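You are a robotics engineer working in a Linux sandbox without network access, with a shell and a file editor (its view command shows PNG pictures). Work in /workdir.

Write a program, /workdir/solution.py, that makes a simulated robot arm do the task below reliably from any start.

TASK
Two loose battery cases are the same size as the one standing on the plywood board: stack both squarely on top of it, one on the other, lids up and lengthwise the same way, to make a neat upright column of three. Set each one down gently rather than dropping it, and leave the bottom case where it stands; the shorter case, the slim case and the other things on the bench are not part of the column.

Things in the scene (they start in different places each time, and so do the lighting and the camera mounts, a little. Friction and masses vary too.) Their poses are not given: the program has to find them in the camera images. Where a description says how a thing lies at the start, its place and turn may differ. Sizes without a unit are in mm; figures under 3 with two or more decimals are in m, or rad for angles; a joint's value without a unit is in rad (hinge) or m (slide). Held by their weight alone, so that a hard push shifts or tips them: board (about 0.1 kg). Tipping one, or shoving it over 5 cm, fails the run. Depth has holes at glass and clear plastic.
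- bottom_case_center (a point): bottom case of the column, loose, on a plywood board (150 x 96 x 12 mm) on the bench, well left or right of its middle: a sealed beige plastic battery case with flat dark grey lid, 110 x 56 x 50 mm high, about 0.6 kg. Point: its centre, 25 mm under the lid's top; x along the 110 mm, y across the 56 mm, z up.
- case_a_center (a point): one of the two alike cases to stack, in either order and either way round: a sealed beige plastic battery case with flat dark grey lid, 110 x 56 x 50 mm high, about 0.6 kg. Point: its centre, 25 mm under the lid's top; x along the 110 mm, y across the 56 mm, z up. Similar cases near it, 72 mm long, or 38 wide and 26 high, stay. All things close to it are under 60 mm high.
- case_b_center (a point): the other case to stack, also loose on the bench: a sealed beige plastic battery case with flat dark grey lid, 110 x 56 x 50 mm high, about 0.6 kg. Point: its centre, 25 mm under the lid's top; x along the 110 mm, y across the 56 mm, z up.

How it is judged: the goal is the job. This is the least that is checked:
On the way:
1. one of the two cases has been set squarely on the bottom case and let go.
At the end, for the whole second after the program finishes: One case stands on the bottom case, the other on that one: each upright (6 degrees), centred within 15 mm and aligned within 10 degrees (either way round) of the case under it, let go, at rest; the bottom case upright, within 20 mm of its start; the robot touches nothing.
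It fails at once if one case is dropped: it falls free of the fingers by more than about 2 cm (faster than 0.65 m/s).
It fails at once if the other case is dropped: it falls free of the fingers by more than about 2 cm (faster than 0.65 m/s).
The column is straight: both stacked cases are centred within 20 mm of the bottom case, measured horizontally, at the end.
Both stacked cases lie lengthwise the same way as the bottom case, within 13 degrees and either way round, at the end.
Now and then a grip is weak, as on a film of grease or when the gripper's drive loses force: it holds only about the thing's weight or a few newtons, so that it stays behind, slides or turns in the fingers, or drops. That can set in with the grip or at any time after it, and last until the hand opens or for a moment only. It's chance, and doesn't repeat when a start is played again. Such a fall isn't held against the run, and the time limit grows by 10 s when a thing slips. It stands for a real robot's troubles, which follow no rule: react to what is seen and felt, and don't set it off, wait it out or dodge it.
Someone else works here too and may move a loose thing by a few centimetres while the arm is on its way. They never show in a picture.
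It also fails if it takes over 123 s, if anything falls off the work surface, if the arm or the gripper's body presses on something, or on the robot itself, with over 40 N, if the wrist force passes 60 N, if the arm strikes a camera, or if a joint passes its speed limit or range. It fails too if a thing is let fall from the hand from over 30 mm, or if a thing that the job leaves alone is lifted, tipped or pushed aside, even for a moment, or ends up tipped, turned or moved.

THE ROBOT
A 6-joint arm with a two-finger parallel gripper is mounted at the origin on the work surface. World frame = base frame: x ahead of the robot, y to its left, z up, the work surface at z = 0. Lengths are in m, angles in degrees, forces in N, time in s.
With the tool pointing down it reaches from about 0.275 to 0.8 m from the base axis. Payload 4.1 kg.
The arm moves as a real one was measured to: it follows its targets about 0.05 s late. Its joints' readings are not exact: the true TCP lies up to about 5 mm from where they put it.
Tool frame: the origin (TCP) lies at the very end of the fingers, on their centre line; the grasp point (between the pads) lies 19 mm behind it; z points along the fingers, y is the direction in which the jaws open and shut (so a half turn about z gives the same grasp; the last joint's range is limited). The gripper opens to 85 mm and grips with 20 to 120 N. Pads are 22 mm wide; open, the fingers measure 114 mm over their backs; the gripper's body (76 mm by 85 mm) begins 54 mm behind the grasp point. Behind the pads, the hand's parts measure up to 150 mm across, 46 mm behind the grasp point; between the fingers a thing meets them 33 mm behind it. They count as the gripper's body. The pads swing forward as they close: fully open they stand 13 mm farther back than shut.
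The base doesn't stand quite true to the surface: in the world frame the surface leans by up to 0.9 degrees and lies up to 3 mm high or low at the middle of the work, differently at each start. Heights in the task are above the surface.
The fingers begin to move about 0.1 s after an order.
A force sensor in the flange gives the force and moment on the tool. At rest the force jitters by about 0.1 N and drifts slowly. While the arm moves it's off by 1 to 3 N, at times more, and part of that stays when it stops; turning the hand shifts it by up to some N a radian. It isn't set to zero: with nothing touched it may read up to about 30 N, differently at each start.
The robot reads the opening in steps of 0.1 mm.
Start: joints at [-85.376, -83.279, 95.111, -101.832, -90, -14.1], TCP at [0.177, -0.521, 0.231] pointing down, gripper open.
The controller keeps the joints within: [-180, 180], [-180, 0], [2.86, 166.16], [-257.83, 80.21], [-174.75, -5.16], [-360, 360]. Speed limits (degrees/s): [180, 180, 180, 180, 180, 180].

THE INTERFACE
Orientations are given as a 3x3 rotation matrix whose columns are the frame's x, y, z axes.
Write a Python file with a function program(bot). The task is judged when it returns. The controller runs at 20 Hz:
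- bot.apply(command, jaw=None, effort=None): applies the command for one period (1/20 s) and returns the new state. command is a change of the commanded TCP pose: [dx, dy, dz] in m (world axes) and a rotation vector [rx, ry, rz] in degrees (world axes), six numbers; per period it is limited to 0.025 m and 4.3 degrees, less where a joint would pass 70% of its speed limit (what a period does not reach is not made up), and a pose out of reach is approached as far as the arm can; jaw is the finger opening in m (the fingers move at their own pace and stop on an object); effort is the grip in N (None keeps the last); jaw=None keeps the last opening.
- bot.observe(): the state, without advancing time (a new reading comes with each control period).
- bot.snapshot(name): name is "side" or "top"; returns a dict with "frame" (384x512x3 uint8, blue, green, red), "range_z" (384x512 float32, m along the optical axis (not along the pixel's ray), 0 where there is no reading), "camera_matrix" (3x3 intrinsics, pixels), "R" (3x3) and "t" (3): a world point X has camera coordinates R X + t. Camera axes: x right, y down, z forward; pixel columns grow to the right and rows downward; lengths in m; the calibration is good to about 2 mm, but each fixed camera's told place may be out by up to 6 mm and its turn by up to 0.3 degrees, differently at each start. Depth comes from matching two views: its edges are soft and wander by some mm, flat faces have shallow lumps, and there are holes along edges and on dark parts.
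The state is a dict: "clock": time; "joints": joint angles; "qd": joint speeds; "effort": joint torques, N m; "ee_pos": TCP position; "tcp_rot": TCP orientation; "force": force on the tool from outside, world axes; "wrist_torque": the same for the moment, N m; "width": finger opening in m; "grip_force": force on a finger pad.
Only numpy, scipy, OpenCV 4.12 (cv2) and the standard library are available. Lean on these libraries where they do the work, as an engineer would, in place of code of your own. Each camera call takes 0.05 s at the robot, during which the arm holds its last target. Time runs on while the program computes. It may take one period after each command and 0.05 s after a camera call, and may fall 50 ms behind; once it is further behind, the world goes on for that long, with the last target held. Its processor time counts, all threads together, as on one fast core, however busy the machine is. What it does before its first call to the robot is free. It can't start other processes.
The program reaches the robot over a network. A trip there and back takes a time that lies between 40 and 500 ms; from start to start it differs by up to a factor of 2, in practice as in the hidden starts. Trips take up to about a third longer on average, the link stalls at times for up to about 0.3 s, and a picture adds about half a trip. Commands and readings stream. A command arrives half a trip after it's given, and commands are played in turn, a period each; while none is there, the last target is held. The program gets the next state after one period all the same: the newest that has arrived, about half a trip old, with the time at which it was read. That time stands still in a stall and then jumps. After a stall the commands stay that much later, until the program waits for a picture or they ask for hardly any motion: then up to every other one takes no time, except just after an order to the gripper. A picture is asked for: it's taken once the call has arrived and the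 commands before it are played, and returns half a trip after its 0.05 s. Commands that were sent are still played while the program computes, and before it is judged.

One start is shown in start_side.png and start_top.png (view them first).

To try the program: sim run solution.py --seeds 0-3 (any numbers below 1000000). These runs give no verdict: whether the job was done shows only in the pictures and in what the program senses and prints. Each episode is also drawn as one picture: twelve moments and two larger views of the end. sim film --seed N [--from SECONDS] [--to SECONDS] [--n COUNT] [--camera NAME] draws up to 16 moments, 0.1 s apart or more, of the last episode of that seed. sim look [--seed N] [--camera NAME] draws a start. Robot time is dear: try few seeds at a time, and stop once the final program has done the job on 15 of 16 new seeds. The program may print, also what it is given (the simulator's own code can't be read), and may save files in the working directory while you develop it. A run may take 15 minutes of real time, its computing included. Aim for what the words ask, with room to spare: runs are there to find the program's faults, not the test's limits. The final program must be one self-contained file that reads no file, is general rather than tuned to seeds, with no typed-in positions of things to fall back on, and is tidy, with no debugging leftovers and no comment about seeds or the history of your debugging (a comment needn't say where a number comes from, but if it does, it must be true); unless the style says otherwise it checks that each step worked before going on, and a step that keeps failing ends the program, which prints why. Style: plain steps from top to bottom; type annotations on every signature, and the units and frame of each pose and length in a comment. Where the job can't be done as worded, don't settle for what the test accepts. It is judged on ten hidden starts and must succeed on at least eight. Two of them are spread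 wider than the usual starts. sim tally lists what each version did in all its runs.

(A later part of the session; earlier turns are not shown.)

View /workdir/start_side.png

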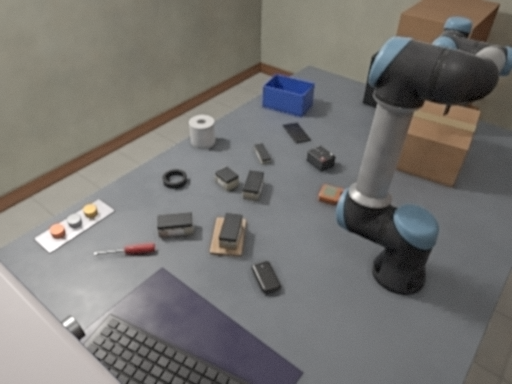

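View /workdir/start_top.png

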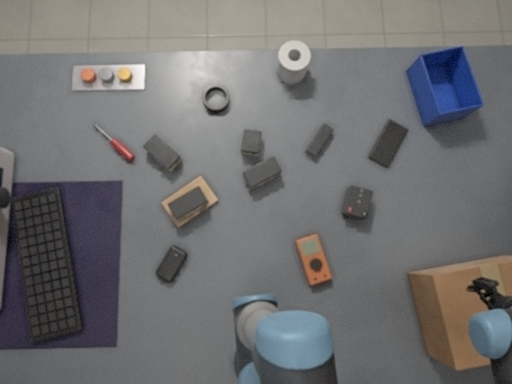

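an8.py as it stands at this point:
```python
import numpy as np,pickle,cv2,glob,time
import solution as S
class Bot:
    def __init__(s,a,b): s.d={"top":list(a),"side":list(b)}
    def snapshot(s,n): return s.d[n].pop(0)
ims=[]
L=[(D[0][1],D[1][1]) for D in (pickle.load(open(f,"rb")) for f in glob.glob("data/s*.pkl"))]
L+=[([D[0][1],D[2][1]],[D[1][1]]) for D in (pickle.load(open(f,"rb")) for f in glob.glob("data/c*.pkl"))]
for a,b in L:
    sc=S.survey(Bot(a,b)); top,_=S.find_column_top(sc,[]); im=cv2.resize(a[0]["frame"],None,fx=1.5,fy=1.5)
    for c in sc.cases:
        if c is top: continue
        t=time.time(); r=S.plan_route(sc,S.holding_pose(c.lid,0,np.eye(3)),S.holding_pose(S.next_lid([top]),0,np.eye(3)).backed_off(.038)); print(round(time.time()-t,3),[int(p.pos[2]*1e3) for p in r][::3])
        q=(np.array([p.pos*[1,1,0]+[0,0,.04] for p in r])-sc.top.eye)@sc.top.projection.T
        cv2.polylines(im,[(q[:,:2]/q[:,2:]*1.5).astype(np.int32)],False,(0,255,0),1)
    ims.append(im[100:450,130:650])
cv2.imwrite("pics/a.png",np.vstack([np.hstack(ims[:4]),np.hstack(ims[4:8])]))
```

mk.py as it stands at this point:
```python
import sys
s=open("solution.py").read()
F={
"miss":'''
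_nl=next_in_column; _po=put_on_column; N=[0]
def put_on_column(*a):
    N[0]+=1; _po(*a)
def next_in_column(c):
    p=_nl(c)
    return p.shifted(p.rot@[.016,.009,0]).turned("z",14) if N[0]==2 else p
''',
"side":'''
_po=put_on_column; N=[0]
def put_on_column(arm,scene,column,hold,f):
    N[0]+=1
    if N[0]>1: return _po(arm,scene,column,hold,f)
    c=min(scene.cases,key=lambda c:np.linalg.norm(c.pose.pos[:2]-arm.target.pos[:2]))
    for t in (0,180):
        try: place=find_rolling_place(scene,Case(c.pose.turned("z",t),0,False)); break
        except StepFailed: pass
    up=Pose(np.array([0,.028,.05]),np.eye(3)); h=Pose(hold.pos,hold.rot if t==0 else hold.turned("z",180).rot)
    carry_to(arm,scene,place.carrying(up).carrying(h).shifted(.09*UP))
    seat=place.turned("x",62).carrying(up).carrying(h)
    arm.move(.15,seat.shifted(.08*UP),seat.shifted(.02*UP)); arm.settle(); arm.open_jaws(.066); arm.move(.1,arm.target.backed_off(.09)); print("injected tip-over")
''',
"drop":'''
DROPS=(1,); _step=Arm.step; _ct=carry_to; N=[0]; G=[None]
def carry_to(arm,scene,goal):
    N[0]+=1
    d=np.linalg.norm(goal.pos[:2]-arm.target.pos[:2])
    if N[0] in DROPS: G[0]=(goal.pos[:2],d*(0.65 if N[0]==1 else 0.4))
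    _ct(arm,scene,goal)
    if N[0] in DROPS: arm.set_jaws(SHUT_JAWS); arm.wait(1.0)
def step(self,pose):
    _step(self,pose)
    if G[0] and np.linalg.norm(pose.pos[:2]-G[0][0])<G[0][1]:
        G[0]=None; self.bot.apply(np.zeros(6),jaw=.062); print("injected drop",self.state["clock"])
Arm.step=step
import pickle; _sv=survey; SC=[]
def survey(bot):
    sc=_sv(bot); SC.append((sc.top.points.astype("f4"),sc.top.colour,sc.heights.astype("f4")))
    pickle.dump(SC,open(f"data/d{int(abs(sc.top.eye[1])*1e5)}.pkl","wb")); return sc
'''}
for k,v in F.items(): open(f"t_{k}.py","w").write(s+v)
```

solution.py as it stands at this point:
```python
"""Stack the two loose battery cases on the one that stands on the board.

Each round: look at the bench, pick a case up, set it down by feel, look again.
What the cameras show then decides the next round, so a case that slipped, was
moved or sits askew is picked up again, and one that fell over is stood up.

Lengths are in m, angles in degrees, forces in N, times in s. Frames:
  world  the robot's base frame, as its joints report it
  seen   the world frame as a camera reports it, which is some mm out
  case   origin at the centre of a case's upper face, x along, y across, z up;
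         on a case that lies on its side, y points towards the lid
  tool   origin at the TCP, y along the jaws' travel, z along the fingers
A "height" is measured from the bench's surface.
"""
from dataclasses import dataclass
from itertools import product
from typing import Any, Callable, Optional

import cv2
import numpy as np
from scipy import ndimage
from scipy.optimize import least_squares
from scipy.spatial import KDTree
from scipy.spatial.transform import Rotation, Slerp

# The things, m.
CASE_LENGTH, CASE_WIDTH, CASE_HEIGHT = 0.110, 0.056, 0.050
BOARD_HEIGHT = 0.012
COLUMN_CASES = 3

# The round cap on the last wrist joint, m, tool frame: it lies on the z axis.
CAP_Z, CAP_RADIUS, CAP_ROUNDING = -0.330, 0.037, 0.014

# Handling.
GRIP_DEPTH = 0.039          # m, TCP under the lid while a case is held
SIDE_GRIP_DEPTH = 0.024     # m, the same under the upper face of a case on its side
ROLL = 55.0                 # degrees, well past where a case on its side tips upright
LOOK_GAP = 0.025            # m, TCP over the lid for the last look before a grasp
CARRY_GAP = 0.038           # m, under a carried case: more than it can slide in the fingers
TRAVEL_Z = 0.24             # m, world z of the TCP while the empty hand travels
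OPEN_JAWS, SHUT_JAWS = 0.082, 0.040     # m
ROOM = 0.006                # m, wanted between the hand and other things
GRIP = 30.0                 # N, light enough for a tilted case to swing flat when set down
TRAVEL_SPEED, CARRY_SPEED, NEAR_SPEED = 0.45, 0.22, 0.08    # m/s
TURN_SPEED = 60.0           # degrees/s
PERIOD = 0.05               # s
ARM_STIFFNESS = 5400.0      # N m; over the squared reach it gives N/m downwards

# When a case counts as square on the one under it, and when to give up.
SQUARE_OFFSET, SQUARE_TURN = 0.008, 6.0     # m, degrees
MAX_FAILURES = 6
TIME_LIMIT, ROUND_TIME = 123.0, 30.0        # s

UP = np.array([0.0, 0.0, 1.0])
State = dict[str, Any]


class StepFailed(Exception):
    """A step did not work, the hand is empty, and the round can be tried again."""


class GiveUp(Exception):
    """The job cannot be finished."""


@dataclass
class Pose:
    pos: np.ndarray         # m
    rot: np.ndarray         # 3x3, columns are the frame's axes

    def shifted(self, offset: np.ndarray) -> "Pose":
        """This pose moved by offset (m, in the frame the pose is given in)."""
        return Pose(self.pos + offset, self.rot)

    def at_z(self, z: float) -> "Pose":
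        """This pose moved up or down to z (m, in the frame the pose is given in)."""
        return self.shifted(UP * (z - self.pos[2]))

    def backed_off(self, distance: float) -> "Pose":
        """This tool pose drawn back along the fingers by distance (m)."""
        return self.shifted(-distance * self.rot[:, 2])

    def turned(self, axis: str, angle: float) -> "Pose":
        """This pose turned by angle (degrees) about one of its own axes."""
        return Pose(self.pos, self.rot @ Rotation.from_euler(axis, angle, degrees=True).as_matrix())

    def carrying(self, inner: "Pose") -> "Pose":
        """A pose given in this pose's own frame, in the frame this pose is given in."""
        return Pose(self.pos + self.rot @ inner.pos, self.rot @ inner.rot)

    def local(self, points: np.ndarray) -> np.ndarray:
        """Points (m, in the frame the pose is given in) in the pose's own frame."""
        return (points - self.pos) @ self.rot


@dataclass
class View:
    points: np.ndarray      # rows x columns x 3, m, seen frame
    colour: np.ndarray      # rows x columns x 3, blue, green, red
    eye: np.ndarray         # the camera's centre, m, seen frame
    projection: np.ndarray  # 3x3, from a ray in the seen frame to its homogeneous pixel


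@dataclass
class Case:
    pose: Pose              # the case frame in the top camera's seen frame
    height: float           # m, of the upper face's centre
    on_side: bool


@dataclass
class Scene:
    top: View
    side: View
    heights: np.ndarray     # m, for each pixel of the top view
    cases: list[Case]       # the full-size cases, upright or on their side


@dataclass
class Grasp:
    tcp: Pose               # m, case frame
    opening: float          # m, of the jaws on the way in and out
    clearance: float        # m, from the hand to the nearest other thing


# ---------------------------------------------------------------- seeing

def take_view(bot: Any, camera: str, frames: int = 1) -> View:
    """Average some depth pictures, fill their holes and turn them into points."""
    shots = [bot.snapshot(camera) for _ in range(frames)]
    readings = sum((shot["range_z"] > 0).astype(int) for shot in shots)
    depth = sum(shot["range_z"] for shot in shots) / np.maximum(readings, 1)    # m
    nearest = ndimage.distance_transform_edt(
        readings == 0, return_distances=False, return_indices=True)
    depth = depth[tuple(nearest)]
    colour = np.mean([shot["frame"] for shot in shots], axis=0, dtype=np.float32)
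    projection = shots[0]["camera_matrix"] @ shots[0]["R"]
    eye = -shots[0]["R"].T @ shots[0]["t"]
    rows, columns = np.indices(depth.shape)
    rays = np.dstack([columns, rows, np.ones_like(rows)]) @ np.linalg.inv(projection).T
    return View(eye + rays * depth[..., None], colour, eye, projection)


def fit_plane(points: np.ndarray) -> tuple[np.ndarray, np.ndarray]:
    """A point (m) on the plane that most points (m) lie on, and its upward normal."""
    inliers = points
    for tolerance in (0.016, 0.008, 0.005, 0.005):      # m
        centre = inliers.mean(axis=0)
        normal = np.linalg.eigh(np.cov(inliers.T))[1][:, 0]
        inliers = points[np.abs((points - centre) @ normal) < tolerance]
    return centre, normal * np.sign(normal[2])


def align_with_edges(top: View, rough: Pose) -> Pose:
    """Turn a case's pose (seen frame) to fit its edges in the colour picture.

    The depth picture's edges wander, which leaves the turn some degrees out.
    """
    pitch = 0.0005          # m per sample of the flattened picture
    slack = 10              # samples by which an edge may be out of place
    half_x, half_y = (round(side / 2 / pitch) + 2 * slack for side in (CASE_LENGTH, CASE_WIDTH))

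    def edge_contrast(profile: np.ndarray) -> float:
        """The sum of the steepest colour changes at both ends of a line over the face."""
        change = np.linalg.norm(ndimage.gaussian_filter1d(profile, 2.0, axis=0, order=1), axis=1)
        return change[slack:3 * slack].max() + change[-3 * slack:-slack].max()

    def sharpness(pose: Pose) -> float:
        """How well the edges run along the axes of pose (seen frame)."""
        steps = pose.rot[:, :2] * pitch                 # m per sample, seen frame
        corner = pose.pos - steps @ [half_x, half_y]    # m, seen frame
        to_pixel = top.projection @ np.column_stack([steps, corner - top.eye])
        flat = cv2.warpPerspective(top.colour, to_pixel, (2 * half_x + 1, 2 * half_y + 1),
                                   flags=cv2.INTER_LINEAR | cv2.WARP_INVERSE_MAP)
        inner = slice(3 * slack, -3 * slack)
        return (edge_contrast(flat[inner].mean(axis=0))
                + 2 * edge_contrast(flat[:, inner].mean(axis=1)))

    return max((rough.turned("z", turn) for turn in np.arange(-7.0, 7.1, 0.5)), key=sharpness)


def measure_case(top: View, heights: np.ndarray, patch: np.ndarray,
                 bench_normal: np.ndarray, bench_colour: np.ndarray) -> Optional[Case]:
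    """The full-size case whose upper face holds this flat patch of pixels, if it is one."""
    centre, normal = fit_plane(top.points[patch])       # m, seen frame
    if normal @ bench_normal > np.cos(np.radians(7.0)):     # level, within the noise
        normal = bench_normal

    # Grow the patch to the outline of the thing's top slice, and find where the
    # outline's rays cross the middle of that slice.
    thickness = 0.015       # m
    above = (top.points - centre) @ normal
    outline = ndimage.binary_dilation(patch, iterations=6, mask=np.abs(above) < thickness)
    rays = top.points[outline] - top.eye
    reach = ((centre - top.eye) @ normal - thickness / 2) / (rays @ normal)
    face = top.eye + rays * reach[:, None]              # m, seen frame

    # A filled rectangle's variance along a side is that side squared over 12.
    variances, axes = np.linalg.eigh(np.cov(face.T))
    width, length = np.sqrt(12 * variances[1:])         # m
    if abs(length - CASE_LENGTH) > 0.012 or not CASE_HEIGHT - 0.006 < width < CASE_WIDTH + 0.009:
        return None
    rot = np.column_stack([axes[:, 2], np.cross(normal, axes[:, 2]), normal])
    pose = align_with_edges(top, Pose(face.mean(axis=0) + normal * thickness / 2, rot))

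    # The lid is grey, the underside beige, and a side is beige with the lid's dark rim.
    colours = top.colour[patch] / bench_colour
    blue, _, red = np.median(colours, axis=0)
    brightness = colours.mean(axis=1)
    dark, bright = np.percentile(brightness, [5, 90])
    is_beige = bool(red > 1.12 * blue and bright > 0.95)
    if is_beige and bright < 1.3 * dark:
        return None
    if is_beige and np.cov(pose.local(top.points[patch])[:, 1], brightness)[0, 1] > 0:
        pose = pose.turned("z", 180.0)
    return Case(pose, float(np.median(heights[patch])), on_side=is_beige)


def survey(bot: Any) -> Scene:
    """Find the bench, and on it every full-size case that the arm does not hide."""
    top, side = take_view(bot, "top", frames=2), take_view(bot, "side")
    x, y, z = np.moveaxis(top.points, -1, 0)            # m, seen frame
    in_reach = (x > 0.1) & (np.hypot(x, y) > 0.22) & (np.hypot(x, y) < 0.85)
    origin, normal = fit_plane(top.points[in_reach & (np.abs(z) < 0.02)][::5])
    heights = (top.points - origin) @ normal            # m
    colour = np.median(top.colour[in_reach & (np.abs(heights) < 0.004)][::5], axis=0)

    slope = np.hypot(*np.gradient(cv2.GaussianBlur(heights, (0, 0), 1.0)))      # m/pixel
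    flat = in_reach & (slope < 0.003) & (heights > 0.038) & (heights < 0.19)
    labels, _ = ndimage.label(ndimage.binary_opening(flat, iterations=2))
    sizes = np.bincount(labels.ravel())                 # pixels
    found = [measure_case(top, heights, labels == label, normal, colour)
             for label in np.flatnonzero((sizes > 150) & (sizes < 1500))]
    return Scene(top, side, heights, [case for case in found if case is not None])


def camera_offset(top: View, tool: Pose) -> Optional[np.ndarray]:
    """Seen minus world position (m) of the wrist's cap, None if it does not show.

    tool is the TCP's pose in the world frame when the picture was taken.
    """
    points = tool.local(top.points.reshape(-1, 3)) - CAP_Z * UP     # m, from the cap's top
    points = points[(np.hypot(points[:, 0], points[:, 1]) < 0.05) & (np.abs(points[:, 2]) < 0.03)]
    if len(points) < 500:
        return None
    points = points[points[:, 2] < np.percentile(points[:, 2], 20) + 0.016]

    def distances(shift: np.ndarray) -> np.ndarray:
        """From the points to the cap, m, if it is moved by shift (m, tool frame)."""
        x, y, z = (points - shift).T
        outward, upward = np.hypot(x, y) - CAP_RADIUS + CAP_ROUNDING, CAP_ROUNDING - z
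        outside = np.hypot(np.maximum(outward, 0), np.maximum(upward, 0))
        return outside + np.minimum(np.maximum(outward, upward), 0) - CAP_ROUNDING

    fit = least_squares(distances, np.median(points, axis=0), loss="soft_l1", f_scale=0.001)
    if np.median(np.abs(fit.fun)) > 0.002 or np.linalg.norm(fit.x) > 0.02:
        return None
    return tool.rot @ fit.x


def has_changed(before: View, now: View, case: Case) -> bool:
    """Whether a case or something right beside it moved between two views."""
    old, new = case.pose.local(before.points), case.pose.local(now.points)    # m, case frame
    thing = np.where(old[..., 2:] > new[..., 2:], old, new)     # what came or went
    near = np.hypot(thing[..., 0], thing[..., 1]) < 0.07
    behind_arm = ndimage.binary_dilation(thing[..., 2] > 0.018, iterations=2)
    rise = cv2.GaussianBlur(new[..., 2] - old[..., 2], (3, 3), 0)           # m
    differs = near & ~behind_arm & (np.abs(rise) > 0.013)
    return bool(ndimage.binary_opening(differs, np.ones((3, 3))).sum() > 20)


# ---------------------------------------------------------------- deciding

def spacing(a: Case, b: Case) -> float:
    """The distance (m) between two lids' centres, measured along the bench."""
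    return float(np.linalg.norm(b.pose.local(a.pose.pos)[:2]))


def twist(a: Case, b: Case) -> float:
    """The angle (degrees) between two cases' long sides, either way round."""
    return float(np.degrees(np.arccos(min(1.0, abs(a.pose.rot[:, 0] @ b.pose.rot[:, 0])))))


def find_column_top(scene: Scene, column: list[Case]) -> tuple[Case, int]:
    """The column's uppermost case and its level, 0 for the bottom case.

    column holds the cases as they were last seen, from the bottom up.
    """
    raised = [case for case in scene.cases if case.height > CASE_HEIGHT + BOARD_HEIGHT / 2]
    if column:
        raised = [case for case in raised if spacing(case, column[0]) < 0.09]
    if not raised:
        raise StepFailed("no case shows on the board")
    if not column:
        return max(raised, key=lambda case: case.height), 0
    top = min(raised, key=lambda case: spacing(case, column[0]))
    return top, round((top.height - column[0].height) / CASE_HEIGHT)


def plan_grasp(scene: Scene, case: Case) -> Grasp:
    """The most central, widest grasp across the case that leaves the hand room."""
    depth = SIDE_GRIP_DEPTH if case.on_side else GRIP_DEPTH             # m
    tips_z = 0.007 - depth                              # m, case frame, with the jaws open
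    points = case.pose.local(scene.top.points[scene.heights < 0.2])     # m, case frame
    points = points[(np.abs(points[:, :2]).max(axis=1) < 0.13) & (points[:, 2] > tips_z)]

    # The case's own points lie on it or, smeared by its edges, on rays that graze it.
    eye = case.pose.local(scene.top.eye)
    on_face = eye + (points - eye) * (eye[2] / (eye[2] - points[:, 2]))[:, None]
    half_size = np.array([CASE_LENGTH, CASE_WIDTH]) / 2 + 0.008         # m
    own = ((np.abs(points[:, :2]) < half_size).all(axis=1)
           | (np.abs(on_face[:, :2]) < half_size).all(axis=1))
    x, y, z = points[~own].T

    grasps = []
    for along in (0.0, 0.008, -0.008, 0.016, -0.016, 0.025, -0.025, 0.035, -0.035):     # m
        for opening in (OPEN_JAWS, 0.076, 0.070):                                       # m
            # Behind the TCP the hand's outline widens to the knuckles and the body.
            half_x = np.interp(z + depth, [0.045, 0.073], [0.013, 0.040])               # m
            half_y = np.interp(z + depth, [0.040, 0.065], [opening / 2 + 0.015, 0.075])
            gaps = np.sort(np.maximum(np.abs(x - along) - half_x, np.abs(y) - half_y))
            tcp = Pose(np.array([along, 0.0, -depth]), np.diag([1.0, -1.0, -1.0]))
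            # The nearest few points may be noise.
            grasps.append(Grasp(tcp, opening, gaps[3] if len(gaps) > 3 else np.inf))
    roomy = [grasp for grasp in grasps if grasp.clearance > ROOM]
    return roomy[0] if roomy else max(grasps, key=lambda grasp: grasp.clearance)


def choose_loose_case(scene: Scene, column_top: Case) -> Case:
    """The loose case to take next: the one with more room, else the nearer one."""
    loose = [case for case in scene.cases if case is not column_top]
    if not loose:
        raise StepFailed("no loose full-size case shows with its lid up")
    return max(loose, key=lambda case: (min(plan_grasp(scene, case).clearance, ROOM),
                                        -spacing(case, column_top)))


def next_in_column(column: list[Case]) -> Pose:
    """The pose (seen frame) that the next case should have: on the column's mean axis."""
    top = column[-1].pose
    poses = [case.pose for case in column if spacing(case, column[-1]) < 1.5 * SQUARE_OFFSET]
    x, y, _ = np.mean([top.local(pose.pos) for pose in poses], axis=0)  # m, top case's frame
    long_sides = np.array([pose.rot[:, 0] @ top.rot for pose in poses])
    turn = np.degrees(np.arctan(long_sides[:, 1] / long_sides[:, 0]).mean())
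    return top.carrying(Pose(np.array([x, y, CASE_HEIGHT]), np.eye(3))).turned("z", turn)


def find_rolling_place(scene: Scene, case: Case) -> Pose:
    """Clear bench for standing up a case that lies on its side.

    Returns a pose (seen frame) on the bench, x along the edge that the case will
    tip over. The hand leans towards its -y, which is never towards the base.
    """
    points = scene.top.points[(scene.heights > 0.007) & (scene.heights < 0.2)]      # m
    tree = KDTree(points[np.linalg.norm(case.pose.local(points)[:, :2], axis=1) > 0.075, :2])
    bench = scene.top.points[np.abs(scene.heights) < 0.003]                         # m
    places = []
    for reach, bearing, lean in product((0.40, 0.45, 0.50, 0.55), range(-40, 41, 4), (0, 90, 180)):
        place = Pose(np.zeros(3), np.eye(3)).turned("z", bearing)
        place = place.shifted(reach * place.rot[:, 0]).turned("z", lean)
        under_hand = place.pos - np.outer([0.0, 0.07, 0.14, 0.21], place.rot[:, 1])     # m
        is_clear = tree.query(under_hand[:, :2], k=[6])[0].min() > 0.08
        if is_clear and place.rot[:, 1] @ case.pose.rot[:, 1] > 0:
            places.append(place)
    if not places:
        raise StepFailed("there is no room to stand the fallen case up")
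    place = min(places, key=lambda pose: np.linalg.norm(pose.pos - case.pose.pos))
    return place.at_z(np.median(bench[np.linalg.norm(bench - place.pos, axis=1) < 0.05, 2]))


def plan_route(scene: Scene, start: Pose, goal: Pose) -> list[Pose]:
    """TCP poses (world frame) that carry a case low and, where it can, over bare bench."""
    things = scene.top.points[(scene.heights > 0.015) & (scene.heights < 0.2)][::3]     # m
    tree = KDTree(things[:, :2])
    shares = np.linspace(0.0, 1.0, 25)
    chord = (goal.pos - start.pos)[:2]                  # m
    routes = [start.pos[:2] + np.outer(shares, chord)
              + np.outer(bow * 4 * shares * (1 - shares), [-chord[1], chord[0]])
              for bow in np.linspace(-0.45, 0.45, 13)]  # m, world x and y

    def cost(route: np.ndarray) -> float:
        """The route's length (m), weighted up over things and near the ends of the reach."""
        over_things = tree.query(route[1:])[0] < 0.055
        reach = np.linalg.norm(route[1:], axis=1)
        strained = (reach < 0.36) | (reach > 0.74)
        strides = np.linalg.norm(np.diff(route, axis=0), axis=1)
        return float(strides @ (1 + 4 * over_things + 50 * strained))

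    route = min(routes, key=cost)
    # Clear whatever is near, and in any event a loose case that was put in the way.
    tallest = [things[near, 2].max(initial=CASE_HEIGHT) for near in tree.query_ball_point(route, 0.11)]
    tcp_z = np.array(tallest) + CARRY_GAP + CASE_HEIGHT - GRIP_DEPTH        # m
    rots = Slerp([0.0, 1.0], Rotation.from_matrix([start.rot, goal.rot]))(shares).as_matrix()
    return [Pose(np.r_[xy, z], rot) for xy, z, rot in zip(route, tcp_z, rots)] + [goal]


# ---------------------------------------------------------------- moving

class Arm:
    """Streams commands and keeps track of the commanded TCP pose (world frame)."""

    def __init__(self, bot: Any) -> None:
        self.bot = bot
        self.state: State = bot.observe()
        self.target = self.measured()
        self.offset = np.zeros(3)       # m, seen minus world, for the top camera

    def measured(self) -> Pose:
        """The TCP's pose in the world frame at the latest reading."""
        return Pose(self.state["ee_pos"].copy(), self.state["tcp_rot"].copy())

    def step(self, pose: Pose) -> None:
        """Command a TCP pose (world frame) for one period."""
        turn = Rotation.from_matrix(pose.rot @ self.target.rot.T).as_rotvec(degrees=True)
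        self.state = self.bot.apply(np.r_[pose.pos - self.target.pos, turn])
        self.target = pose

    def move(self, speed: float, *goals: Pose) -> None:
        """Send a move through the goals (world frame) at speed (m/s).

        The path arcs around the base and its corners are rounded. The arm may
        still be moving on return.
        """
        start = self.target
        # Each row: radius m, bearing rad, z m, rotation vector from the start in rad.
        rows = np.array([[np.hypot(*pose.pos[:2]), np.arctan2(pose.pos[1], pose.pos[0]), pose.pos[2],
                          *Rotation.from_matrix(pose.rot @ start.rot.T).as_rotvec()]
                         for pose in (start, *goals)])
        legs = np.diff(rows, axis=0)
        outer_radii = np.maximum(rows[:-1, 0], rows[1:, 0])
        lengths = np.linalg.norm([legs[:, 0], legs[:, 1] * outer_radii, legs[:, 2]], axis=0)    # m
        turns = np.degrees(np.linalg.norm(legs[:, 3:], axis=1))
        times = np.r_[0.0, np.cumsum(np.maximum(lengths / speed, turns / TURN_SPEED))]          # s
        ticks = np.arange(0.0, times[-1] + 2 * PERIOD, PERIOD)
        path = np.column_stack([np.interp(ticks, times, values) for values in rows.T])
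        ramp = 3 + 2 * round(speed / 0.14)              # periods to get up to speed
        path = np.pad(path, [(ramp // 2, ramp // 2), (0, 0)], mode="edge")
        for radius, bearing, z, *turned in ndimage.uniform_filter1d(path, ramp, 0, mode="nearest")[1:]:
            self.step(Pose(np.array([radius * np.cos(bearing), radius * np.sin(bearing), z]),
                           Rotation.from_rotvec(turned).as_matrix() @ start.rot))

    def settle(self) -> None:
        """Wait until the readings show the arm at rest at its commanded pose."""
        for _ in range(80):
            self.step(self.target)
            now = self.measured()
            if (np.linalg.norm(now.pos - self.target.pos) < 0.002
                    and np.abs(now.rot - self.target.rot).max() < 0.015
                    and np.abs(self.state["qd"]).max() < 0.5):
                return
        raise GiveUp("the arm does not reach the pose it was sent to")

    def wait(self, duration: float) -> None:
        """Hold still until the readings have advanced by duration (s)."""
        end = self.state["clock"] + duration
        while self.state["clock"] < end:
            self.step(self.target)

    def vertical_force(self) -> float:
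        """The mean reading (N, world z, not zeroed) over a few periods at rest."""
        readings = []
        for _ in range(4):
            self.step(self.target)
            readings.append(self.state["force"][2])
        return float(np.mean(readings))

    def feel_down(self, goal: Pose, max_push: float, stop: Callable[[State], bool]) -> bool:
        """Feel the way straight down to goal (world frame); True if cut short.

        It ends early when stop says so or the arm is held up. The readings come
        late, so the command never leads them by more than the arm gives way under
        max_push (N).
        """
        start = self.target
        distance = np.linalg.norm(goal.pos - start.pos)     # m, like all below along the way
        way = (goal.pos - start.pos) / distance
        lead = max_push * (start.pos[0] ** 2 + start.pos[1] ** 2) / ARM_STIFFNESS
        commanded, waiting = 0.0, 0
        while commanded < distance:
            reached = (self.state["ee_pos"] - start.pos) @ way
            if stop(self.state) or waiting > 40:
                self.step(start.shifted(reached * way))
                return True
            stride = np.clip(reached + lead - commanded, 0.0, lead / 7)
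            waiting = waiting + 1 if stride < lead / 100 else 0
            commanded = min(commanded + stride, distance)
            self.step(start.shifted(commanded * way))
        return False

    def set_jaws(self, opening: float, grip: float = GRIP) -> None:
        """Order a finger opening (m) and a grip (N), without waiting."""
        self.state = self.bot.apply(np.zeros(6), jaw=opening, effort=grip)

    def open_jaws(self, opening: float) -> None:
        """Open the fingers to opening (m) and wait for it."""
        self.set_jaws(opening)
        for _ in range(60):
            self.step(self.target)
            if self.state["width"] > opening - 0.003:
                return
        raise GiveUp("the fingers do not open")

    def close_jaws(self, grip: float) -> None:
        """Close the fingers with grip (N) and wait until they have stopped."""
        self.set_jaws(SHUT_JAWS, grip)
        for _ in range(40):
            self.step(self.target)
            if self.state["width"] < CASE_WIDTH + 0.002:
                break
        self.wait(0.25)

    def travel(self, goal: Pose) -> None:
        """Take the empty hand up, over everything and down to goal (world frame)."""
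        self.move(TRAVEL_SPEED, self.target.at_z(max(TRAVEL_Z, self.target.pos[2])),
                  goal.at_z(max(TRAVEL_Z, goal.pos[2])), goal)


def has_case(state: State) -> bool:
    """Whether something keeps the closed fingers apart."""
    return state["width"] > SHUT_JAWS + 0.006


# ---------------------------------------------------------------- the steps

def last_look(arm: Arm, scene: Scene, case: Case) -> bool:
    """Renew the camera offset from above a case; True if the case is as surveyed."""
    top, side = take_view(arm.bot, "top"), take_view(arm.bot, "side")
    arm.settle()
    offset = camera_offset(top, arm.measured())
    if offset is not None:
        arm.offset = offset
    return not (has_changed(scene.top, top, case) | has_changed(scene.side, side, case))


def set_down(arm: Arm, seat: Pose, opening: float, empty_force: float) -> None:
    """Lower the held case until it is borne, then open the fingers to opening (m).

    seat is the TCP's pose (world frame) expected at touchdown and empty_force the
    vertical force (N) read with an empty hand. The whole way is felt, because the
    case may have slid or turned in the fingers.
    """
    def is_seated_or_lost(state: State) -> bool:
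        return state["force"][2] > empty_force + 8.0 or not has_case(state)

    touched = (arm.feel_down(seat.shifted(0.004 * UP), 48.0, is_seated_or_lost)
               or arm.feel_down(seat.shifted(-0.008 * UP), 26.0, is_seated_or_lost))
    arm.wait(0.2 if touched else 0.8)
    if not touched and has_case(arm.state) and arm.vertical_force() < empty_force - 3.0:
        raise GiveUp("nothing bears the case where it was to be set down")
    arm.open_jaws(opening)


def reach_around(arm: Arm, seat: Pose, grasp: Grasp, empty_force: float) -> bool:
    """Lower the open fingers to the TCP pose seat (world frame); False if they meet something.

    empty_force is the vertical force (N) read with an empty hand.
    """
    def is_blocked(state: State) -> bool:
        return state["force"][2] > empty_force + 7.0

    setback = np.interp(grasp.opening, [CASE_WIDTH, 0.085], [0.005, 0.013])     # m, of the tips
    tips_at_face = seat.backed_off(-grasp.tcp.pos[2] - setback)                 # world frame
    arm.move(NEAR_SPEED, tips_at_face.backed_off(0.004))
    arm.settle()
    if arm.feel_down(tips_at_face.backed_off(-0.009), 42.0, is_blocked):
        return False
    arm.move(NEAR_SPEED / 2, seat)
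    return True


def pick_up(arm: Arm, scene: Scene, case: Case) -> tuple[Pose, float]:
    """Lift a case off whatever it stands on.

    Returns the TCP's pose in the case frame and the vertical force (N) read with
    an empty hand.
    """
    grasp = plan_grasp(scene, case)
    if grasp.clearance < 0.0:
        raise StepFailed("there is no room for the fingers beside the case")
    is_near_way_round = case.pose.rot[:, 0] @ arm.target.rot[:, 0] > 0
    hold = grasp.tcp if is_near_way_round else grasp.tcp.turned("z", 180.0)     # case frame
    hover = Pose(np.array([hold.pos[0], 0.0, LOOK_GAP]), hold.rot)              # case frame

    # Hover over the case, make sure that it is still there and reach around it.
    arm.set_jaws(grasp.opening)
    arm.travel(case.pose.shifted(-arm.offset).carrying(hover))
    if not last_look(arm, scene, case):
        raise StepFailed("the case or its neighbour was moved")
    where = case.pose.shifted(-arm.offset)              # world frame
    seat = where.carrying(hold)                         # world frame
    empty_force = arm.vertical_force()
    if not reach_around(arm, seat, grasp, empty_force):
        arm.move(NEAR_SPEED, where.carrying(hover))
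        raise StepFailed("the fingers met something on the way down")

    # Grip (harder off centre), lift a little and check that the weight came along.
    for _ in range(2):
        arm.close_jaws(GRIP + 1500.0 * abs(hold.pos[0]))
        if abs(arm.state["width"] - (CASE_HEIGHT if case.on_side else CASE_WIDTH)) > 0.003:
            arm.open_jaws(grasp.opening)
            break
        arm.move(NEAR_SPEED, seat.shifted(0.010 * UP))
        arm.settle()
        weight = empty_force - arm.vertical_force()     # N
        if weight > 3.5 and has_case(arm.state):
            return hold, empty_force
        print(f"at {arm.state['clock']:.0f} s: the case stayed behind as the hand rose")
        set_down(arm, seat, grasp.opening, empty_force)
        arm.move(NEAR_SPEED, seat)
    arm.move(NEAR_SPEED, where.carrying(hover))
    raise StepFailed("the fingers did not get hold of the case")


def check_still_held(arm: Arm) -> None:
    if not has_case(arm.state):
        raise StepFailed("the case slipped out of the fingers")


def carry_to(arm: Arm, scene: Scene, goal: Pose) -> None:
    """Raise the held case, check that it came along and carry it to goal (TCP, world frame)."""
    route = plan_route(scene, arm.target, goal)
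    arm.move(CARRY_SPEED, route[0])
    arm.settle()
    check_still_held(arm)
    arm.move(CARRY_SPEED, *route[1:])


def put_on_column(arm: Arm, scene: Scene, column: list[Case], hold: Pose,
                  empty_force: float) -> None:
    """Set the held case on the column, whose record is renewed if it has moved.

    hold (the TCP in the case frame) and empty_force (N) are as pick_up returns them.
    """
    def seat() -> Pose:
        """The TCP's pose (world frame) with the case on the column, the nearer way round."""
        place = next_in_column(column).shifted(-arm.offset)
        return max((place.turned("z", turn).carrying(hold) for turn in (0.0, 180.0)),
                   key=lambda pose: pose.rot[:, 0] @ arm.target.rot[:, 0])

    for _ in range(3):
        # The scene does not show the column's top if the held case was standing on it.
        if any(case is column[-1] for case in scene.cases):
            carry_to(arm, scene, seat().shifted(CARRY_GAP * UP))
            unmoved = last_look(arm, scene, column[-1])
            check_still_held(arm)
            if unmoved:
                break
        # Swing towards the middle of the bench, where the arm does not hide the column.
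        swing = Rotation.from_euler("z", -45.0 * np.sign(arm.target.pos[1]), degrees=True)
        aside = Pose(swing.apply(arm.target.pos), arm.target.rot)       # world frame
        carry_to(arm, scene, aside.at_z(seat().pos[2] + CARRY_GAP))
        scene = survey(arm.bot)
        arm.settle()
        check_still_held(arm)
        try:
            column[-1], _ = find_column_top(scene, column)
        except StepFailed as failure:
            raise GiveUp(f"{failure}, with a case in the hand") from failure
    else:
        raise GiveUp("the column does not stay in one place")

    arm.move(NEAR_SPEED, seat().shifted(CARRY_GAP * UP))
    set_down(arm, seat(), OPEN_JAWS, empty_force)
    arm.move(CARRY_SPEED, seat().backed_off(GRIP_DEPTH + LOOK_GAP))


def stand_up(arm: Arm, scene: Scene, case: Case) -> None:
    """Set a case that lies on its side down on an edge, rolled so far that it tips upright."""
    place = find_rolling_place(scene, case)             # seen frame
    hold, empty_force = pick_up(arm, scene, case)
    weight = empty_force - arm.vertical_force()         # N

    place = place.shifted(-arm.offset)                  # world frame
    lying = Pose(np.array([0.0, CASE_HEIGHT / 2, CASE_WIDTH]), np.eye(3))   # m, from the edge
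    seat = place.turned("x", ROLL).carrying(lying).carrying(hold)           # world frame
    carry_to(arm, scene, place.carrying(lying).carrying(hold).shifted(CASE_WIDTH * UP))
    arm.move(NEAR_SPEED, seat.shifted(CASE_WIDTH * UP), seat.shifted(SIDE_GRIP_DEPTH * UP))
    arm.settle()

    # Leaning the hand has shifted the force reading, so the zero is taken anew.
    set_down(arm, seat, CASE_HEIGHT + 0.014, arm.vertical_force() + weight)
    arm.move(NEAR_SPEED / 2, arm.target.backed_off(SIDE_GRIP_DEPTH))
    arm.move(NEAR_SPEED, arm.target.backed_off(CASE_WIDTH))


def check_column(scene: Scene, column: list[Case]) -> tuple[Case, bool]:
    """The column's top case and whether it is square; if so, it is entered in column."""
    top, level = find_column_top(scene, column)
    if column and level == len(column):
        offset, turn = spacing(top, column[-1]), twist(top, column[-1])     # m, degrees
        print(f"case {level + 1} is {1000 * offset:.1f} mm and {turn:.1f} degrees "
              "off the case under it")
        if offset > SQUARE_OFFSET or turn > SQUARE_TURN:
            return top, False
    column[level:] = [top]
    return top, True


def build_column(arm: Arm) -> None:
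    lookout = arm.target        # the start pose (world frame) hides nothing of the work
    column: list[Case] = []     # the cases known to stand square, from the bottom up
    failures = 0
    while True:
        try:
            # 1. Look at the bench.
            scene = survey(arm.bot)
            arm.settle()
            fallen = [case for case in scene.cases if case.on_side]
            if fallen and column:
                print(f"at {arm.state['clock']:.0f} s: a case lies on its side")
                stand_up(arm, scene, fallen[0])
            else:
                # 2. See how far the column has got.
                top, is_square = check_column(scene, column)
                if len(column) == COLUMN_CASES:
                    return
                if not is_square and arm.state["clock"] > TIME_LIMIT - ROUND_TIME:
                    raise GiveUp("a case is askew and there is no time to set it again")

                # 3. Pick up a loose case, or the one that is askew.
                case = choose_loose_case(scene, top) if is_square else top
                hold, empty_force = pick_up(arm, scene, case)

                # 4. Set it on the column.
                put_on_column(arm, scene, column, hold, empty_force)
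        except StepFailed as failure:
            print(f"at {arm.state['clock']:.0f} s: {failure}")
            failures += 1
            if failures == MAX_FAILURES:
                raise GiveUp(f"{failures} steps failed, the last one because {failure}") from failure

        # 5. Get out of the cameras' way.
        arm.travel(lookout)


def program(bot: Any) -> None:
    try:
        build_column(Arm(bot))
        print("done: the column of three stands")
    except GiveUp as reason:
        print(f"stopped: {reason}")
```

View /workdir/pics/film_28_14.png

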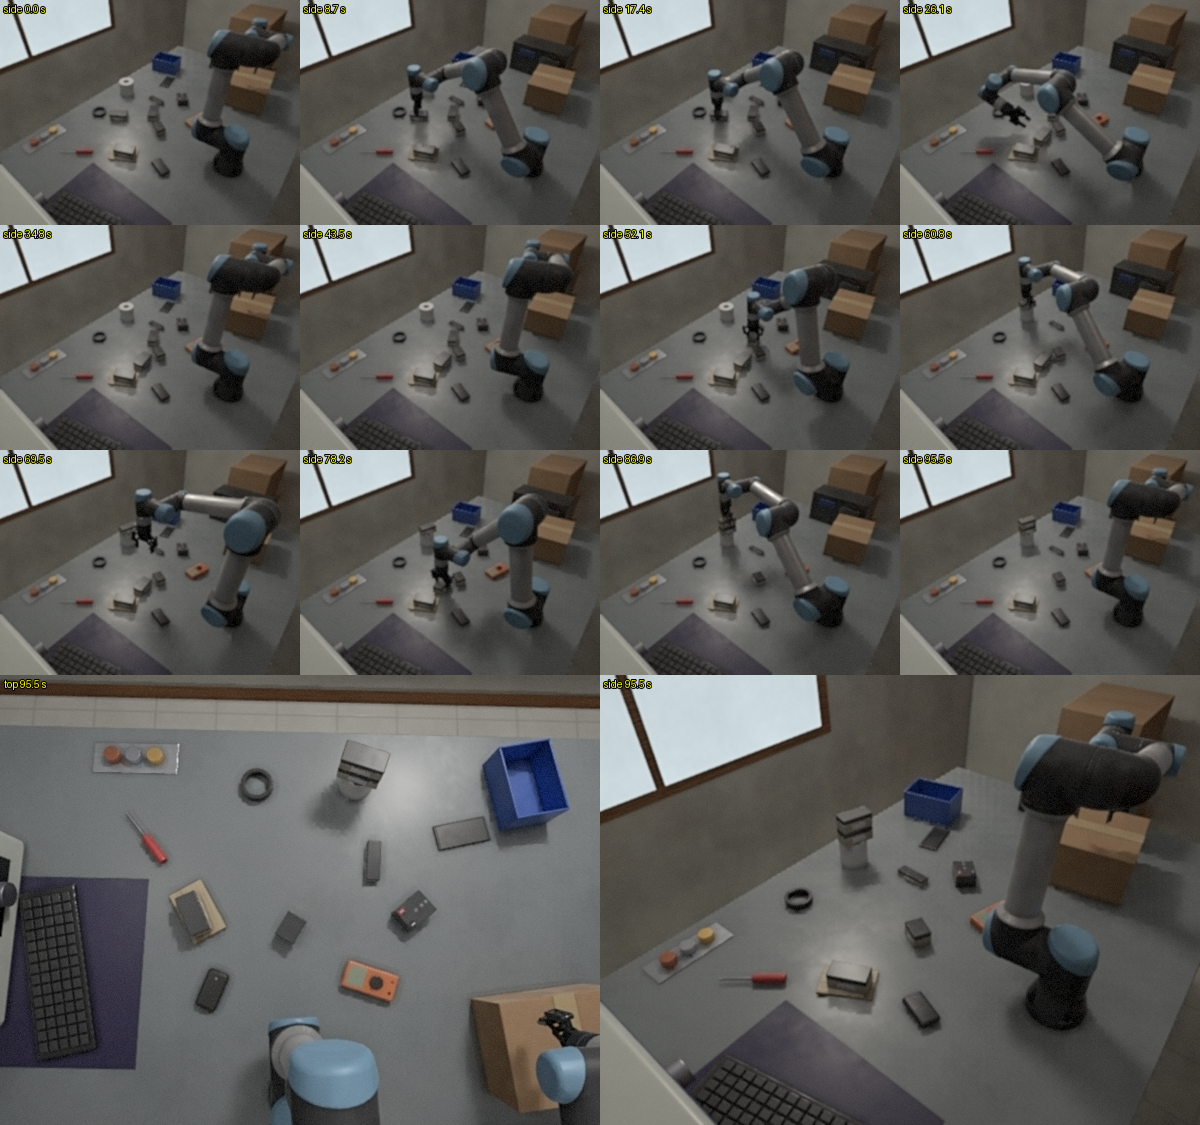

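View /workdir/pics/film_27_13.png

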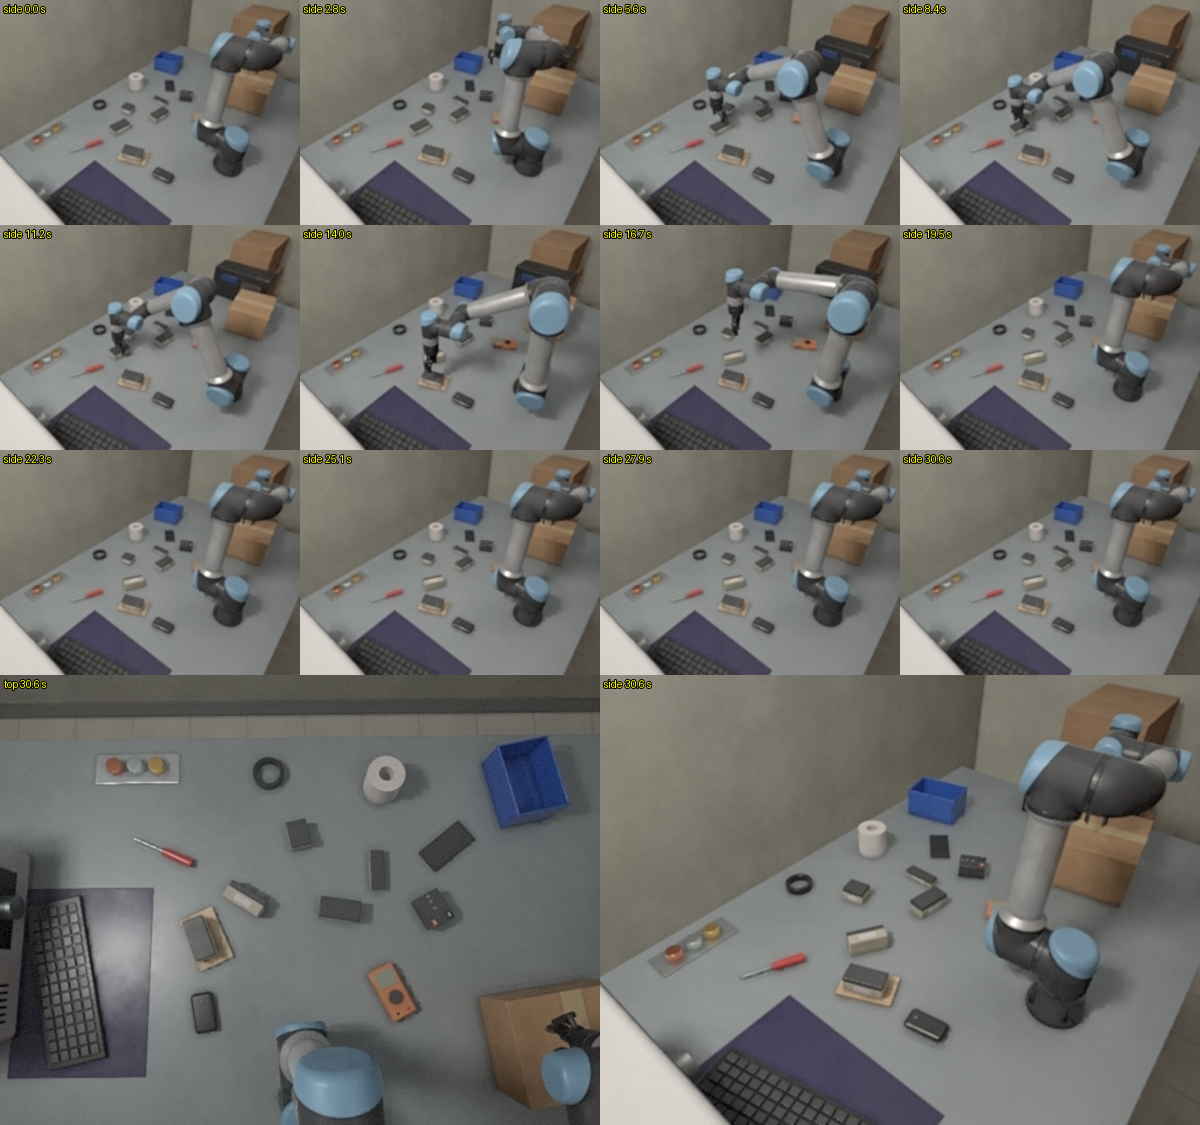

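```bash
cd /workdir; python3 - <<'E'
s=open("solution.py").read()
def between(a,b,new):
    global s
    i=s.index(a); j=s.index(b,i); s=s[:i]+new+s[j:]
def rep(a,b):
    global s
    assert s.count(a)==1,a
    s=s.replace(a,b)
rep("    flat = in_reach & (slope < 0.003)","    flat = (slope < 0.003)")
rep('''    sizes = np.bincount(labels.ravel())                 # pixels
''','''    sizes = np.bincount(labels.ravel())                 # pixels
    sizes[labels[~in_reach]] = 0                        # only whole patches count
''')
rep('''thickness / 2, rot))

''','''thickness / 2, rot))
    overhang = np.abs(pose.local(face)[:, :2]) - np.array([length, width]) / 2      # m
    if np.mean(overhang.max(axis=1) > 0.003) > 0.05:    # not a rectangle
        return None

''')
between("def find_column_top(","def plan_grasp(",'''def find_bottom_case(scene: Scene) -> Case:
    """The case that stands one board's thickness above the bench."""
    def excess(case: Case) -> float:
        return abs(case.height - CASE_HEIGHT - BOARD_HEIGHT)        # m

    on_board = [case for case in scene.cases if excess(case) < 0.005 and not case.on_side]
    if not on_board:
        raise StepFailed("no case shows on the board")
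    return min(on_board, key=excess)


def find_column_top(scene: Scene, bottom: Case) -> tuple[Case, int]:
    """The uppermost case where the bottom case was last seen, and its level (bottom: 0)."""
    there = [case for case in scene.cases
             if spacing(case, bottom) < 0.09 and case.height > bottom.height - 0.005]
    if not there:
        raise StepFailed("the column's top does not show")
    top = min(there, key=lambda case: spacing(case, bottom))
    return top, round((top.height - bottom.height) / CASE_HEIGHT)


''')
rep("column[-1], _ = find_column_top(scene, column)","column[-1], _ = find_column_top(scene, column[0])")
rep("    top, level = find_column_top(scene, column)\n","    top, level = find_column_top(scene, column[0] if column else find_bottom_case(scene))\n")
between("    points = scene.top.points[(scene.heights > 0.007)","def plan_route(",'''    heights = cv2.medianBlur(scene.heights.astype(np.float32), 3)[::2, ::2]         # m
    points = scene.top.points[::2, ::2]                                             # m
    is_thing = ((heights > 0.006) & (heights < 0.2) & (np.abs(points[..., 1]) < 0.6)
                & (np.linalg.norm(case.pose.local(points)[..., :2], axis=-1) > 0.075))
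    things, thing_heights, bench = points[is_thing], heights[is_thing], points[np.abs(heights) < 0.003]

    def is_clear(place: Pose) -> bool:
        """Whether nothing is under the case and the knuckles, nor anything tall behind them."""
        x, y, _ = place.local(things).T                 # m
        allowed = np.interp(-y, [0.16, 0.17, 0.30], [0.0, 0.04, 0.13])              # m of height
        return not np.any((np.abs(x) < 0.075) & (y < 0.065) & (y > -0.3) & (thing_heights > allowed))

    places = []
    for reach, bearing, lean in product((0.38, 0.42, 0.46, 0.50, 0.54, 0.58), range(-39, 40, 3),
                                        (0, 45, 90, 135, 180)):     # m, degrees, degrees
        outward = Rotation.from_euler("z", bearing, degrees=True).as_matrix()
        place = Pose(reach * outward[:, 0], outward).turned("z", lean)
        if place.rot[:, 1] @ case.pose.rot[:, 1] > 0:   # the wrist turns by 90 degrees at most
            places.append(place)
    places.sort(key=lambda place: np.linalg.norm(place.pos - case.pose.pos))
    place = next(filter(is_clear, places), None)
    if place is None:
        raise StepFailed("there is no room to stand the fallen case up")
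    return place.at_z(np.median(bench[np.linalg.norm(bench - place.pos, axis=1) < 0.05, 2]))


''')
open("solution.py","w").write(s)
E
cat > an10.py <<'E'
import numpy as np,pickle,cv2,glob,time,re
src=open("solution.py").read().replace("    if np.mean(overhang.max","    ST.append((length,width,np.mean(overhang.max(axis=1) > 0.003)))\n    if np.mean(overhang.max")
import types,sys; S=types.ModuleType("S"); sys.modules["S"]=S; S.ST=[]; exec(src,S.__dict__)
class Bot:
    def __init__(s,a,b): s.d={"top":list(a),"side":list(b)}
    def snapshot(s,n): return s.d[n].pop(0)
L=[([D[0][1],D[2][1]],[D[1][1]]) for D in (pickle.load(open(f,"rb")) for f in glob.glob("data/c*.pkl"))]
for f in glob.glob("data/s*.pkl"):
    D=pickle.load(open(f,"rb")); L+=[(sh,D[i+1][1]) for i,(n,sh) in enumerate(D) if len(sh)==2]
for a,b in L:
    sc=S.survey(Bot(a,b)); r=[]
    c=sc.cases[0]; t=time.time()
    for ang in range(0,360,60):
        try: S.find_rolling_place(sc,S.Case(c.pose.turned("z",ang),0,True)); r.append(1)
        except S.StepFailed: r.append(0)
    print([(round(c.height*1e3),c.on_side) for c in sc.cases],r,round((time.time()-t)/6,2))
A=np.array(S.ST); print(A.min(0),A.max(0),np.sort(A[:,2])[-6:])
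E
python3 an10.py; python3 mk.py;  sim run t_drop.py --seeds 13
```

```text
[(50, False), (49, False), (63, False)] [1, 1, 1, 1, 1, 1] 0.02
[(50, False), (50, False), (62, False)] [1, 1, 1, 1, 1, 1] 0.02
[(49, False), (50, False), (62, False)] [1, 1, 1, 1, 1, 1] 0.02
[(50, False), (49, False), (61, False)] [1, 1, 1, 1, 1, 1] 0.02
[(51, False), (50, False), (61, False)] [1, 1, 1, 1, 1, 1] 0.02
[(51, False), (112, False)] [1, 1, 1, 1, 1, 1] 0.02
[(162, False)] [1, 1, 1, 1, 1, 1] 0.02
[(50, False), (49, False), (62, False)] [1, 1, 1, 1, 1, 1] 0.02
[(49, False), (113, False)] [1, 1, 1, 1, 1, 1] 0.02
[(163, False)] [1, 1, 1, 1, 1, 1] 0.02
[(49, False), (49, False), (62, False)] [1, 1, 1, 1, 1, 1] 0.02
[(50, False), (112, False)] [1, 1, 1, 1, 1, 1] 0.02
[(162, False)] [1, 1, 1, 1, 1, 1] 0.02
[(50, False), (50, False), (62, False)] [1, 1, 1, 1, 1, 1] 0.02
[(50, False), (111, False)] [1, 1, 1, 1, 1, 1] 0.02
[(161, False)] [1, 0, 1, 1, 1, 1] 0.03
[0.1037253  0.05228145 0.        ] [0.11459713 0.05875494 0.00666667] [0.00171233 0.00171233 0.00381679 0.00413793 0.00495868 0.00666667]
seed 13: ran (52.86 s, 0.28 s of it while the program computed)
  peaks (forces smoothed over 0.04 s; joint_speed as a share of its limit): {'wrist_N': 14.63, 'joint_speed': 0.69}; upsets: ['case_a was moved 32 mm at 3.5 s']
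  printed:
    injected drop 12.7
    at 16 s: the case slipped out of the fingers
    at 20 s: a case lies on its side
    stopped: the arm does not reach the pose it was sent to
seed 13 drawn, picture: /workdir/pics/film_29_13.png
1 run
```

```bash
cd /workdir; sim film --seed 13 --from 26 --to 52 --n 16 --camera side
```

View /workdir/pics/film_29_13.png

```text
picture: /workdir/pics/part_1_13.png
```

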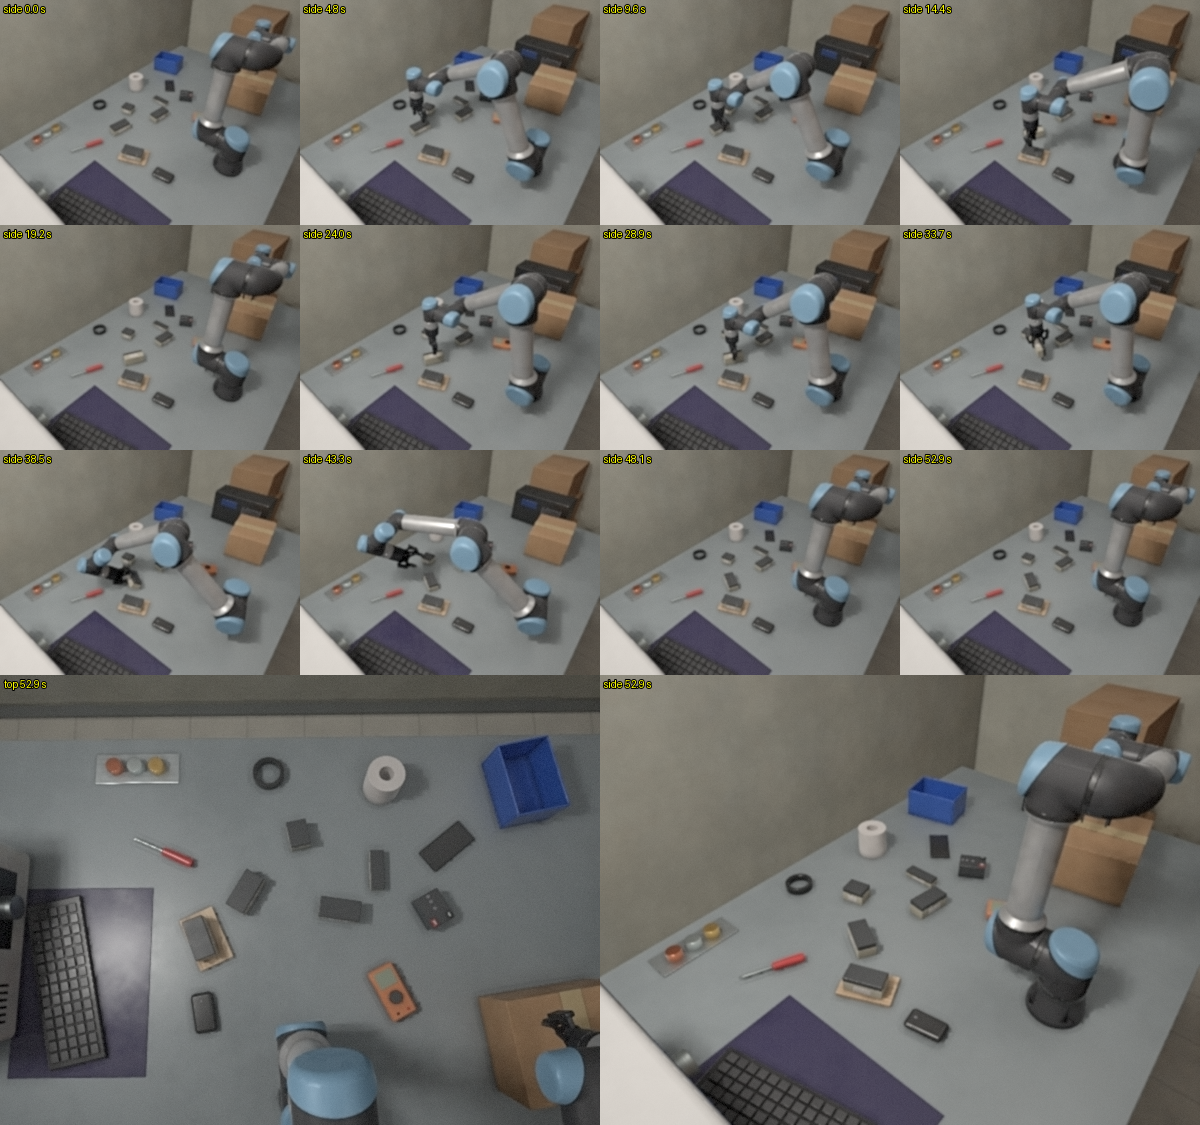

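```bash
cd /workdir; python3 - <<'E'
s=open("solution.py").read()
def between(a,b,new):
    global s
    i=s.index(a); j=s.index(b,i); s=s[:i]+new+s[j:]
def rep(a,b):
    global s
    assert s.count(a)==1,a
    s=s.replace(a,b)
rep("np.hypot(x, y) < 0.85","np.hypot(x, y) < 0.9")
between("        for _ in range(80):","    def wait(",'''        goal = self.target
        for _ in range(2):
            for _ in range(60):
                self.step(goal)
                now = self.measured()
                if (np.linalg.norm(now.pos - goal.pos) < 0.002
                        and np.abs(now.rot - goal.rot).max() < 0.015
                        and np.abs(self.state["qd"]).max() < 0.5):
                    return
            # The controller drops what a period does not reach: send the rest again.
            self.target = self.measured()
            self.move(NEAR_SPEED, goal)
        raise GiveUp("the arm does not reach the pose it was sent to")

''')
rep('''    carry_to(arm, scene, place.carrying(lying).carrying(hold).shifted(CASE_WIDTH * UP))
''','''    upright = place.carrying(lying).carrying(hold)                          # world frame
    carry_to(arm, scene, upright.shifted(CASE_WIDTH * UP))
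''')
rep('''    arm.move(NEAR_SPEED, arm.target.backed_off(CASE_WIDTH))
''','''    clear = arm.target.backed_off(CASE_WIDTH)           # world frame
    arm.move(NEAR_SPEED, clear)
    arm.move(CARRY_SPEED, clear.at_z(TRAVEL_Z / 2), upright.at_z(TRAVEL_Z))
''')
open("solution.py","w").write(s)
m=open("mk.py").read()
m=m.replace('''_po=put_on_column; N=[0]
def put_on_column(arm,scene,column,hold,f):
    N[0]+=1
''','''_po=put_on_column; N=[0]; GRIP_DEPTH=.022
def put_on_column(arm,scene,column,hold,f):
    global GRIP_DEPTH
    N[0]+=1; GRIP_DEPTH=.039
''').replace('''seat.shifted(.02*UP)); arm.settle(); arm.open_jaws(.066); arm.move(.1,arm.target.backed_off(.09));''','''seat.shifted(.012*UP)); arm.settle(); arm.open_jaws(.07); arm.move(.05,arm.target.backed_off(.08)); arm.move(.2,place.carrying(up).carrying(h).at_z(.24));''').replace('turned("x",62)','turned("x",60)')
open("mk.py","w").write(m)
E
python3 mk.py; sim run t_side.py --seeds 14-16; sim tally | tail -4
```

```text
seed 14: ran (90.37 s, 0.23 s of it while the program computed)
  peaks (forces smoothed over 0.04 s; joint_speed as a share of its limit): {'wrist_N': 20.23, 'joint_speed': 0.51}
  printed:
    at 11 s: the case stayed behind as the hand rose
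    injected tip-over
    case 2 is 3.1 mm and 1.2 degrees off the case under it
    case 3 is 2.3 mm and 0.7 degrees off the case under it
    done: the column of three stands
seed 15: ran (80.9 s, 0.23 s of it while the program computed)
  peaks (forces smoothed over 0.04 s; joint_speed as a share of its limit): {'wrist_N': 21.82, 'joint_speed': 0.5}
  printed:
    injected tip-over
    case 2 is 2.6 mm and 0.8 degrees off the case under it
    case 3 is 4.3 mm and 1.6 degrees off the case under it
    done: the column of three stands
seed 16: ran (68.76 s, 0.22 s of it while the program computed)
  peaks (forces smoothed over 0.04 s; joint_speed as a share of its limit): {'wrist_N': 22.0, 'joint_speed': 0.46}; upsets: ['case_a was moved 20 mm at 3.8 s']
  printed:
    injected tip-over
    case 2 is 2.2 mm and 0.3 degrees off the case under it
    case 3 is 2.0 mm and 1.5 degrees off the case under it
    done: the column of three stands
seed 14 drawn, picture: /workdir/pics/film_32_14.png
seed 15 drawn, picture: /workdir/pics/film_32_15.png
seed 16 drawn, picture: /workdir/pics/film_32_16.png
3 run
version 12, t_side.py: 1 runs, on seeds 14; peak wrist force 23 N, highest fall 12 mm, largest shift of a thing to be left alone 0 mm
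version 13, t_drop.py: 1 runs, on seeds 13; peak wrist force 15 N, highest fall 56 mm, largest shift of a thing to be left alone 0 mm
version 14, t_side.py: 3 runs, on seeds 14-16; peak wrist force 22 N, highest fall 9 mm, largest shift of a thing to be left alone 0 mm
The program as it stands hasn't run.
```

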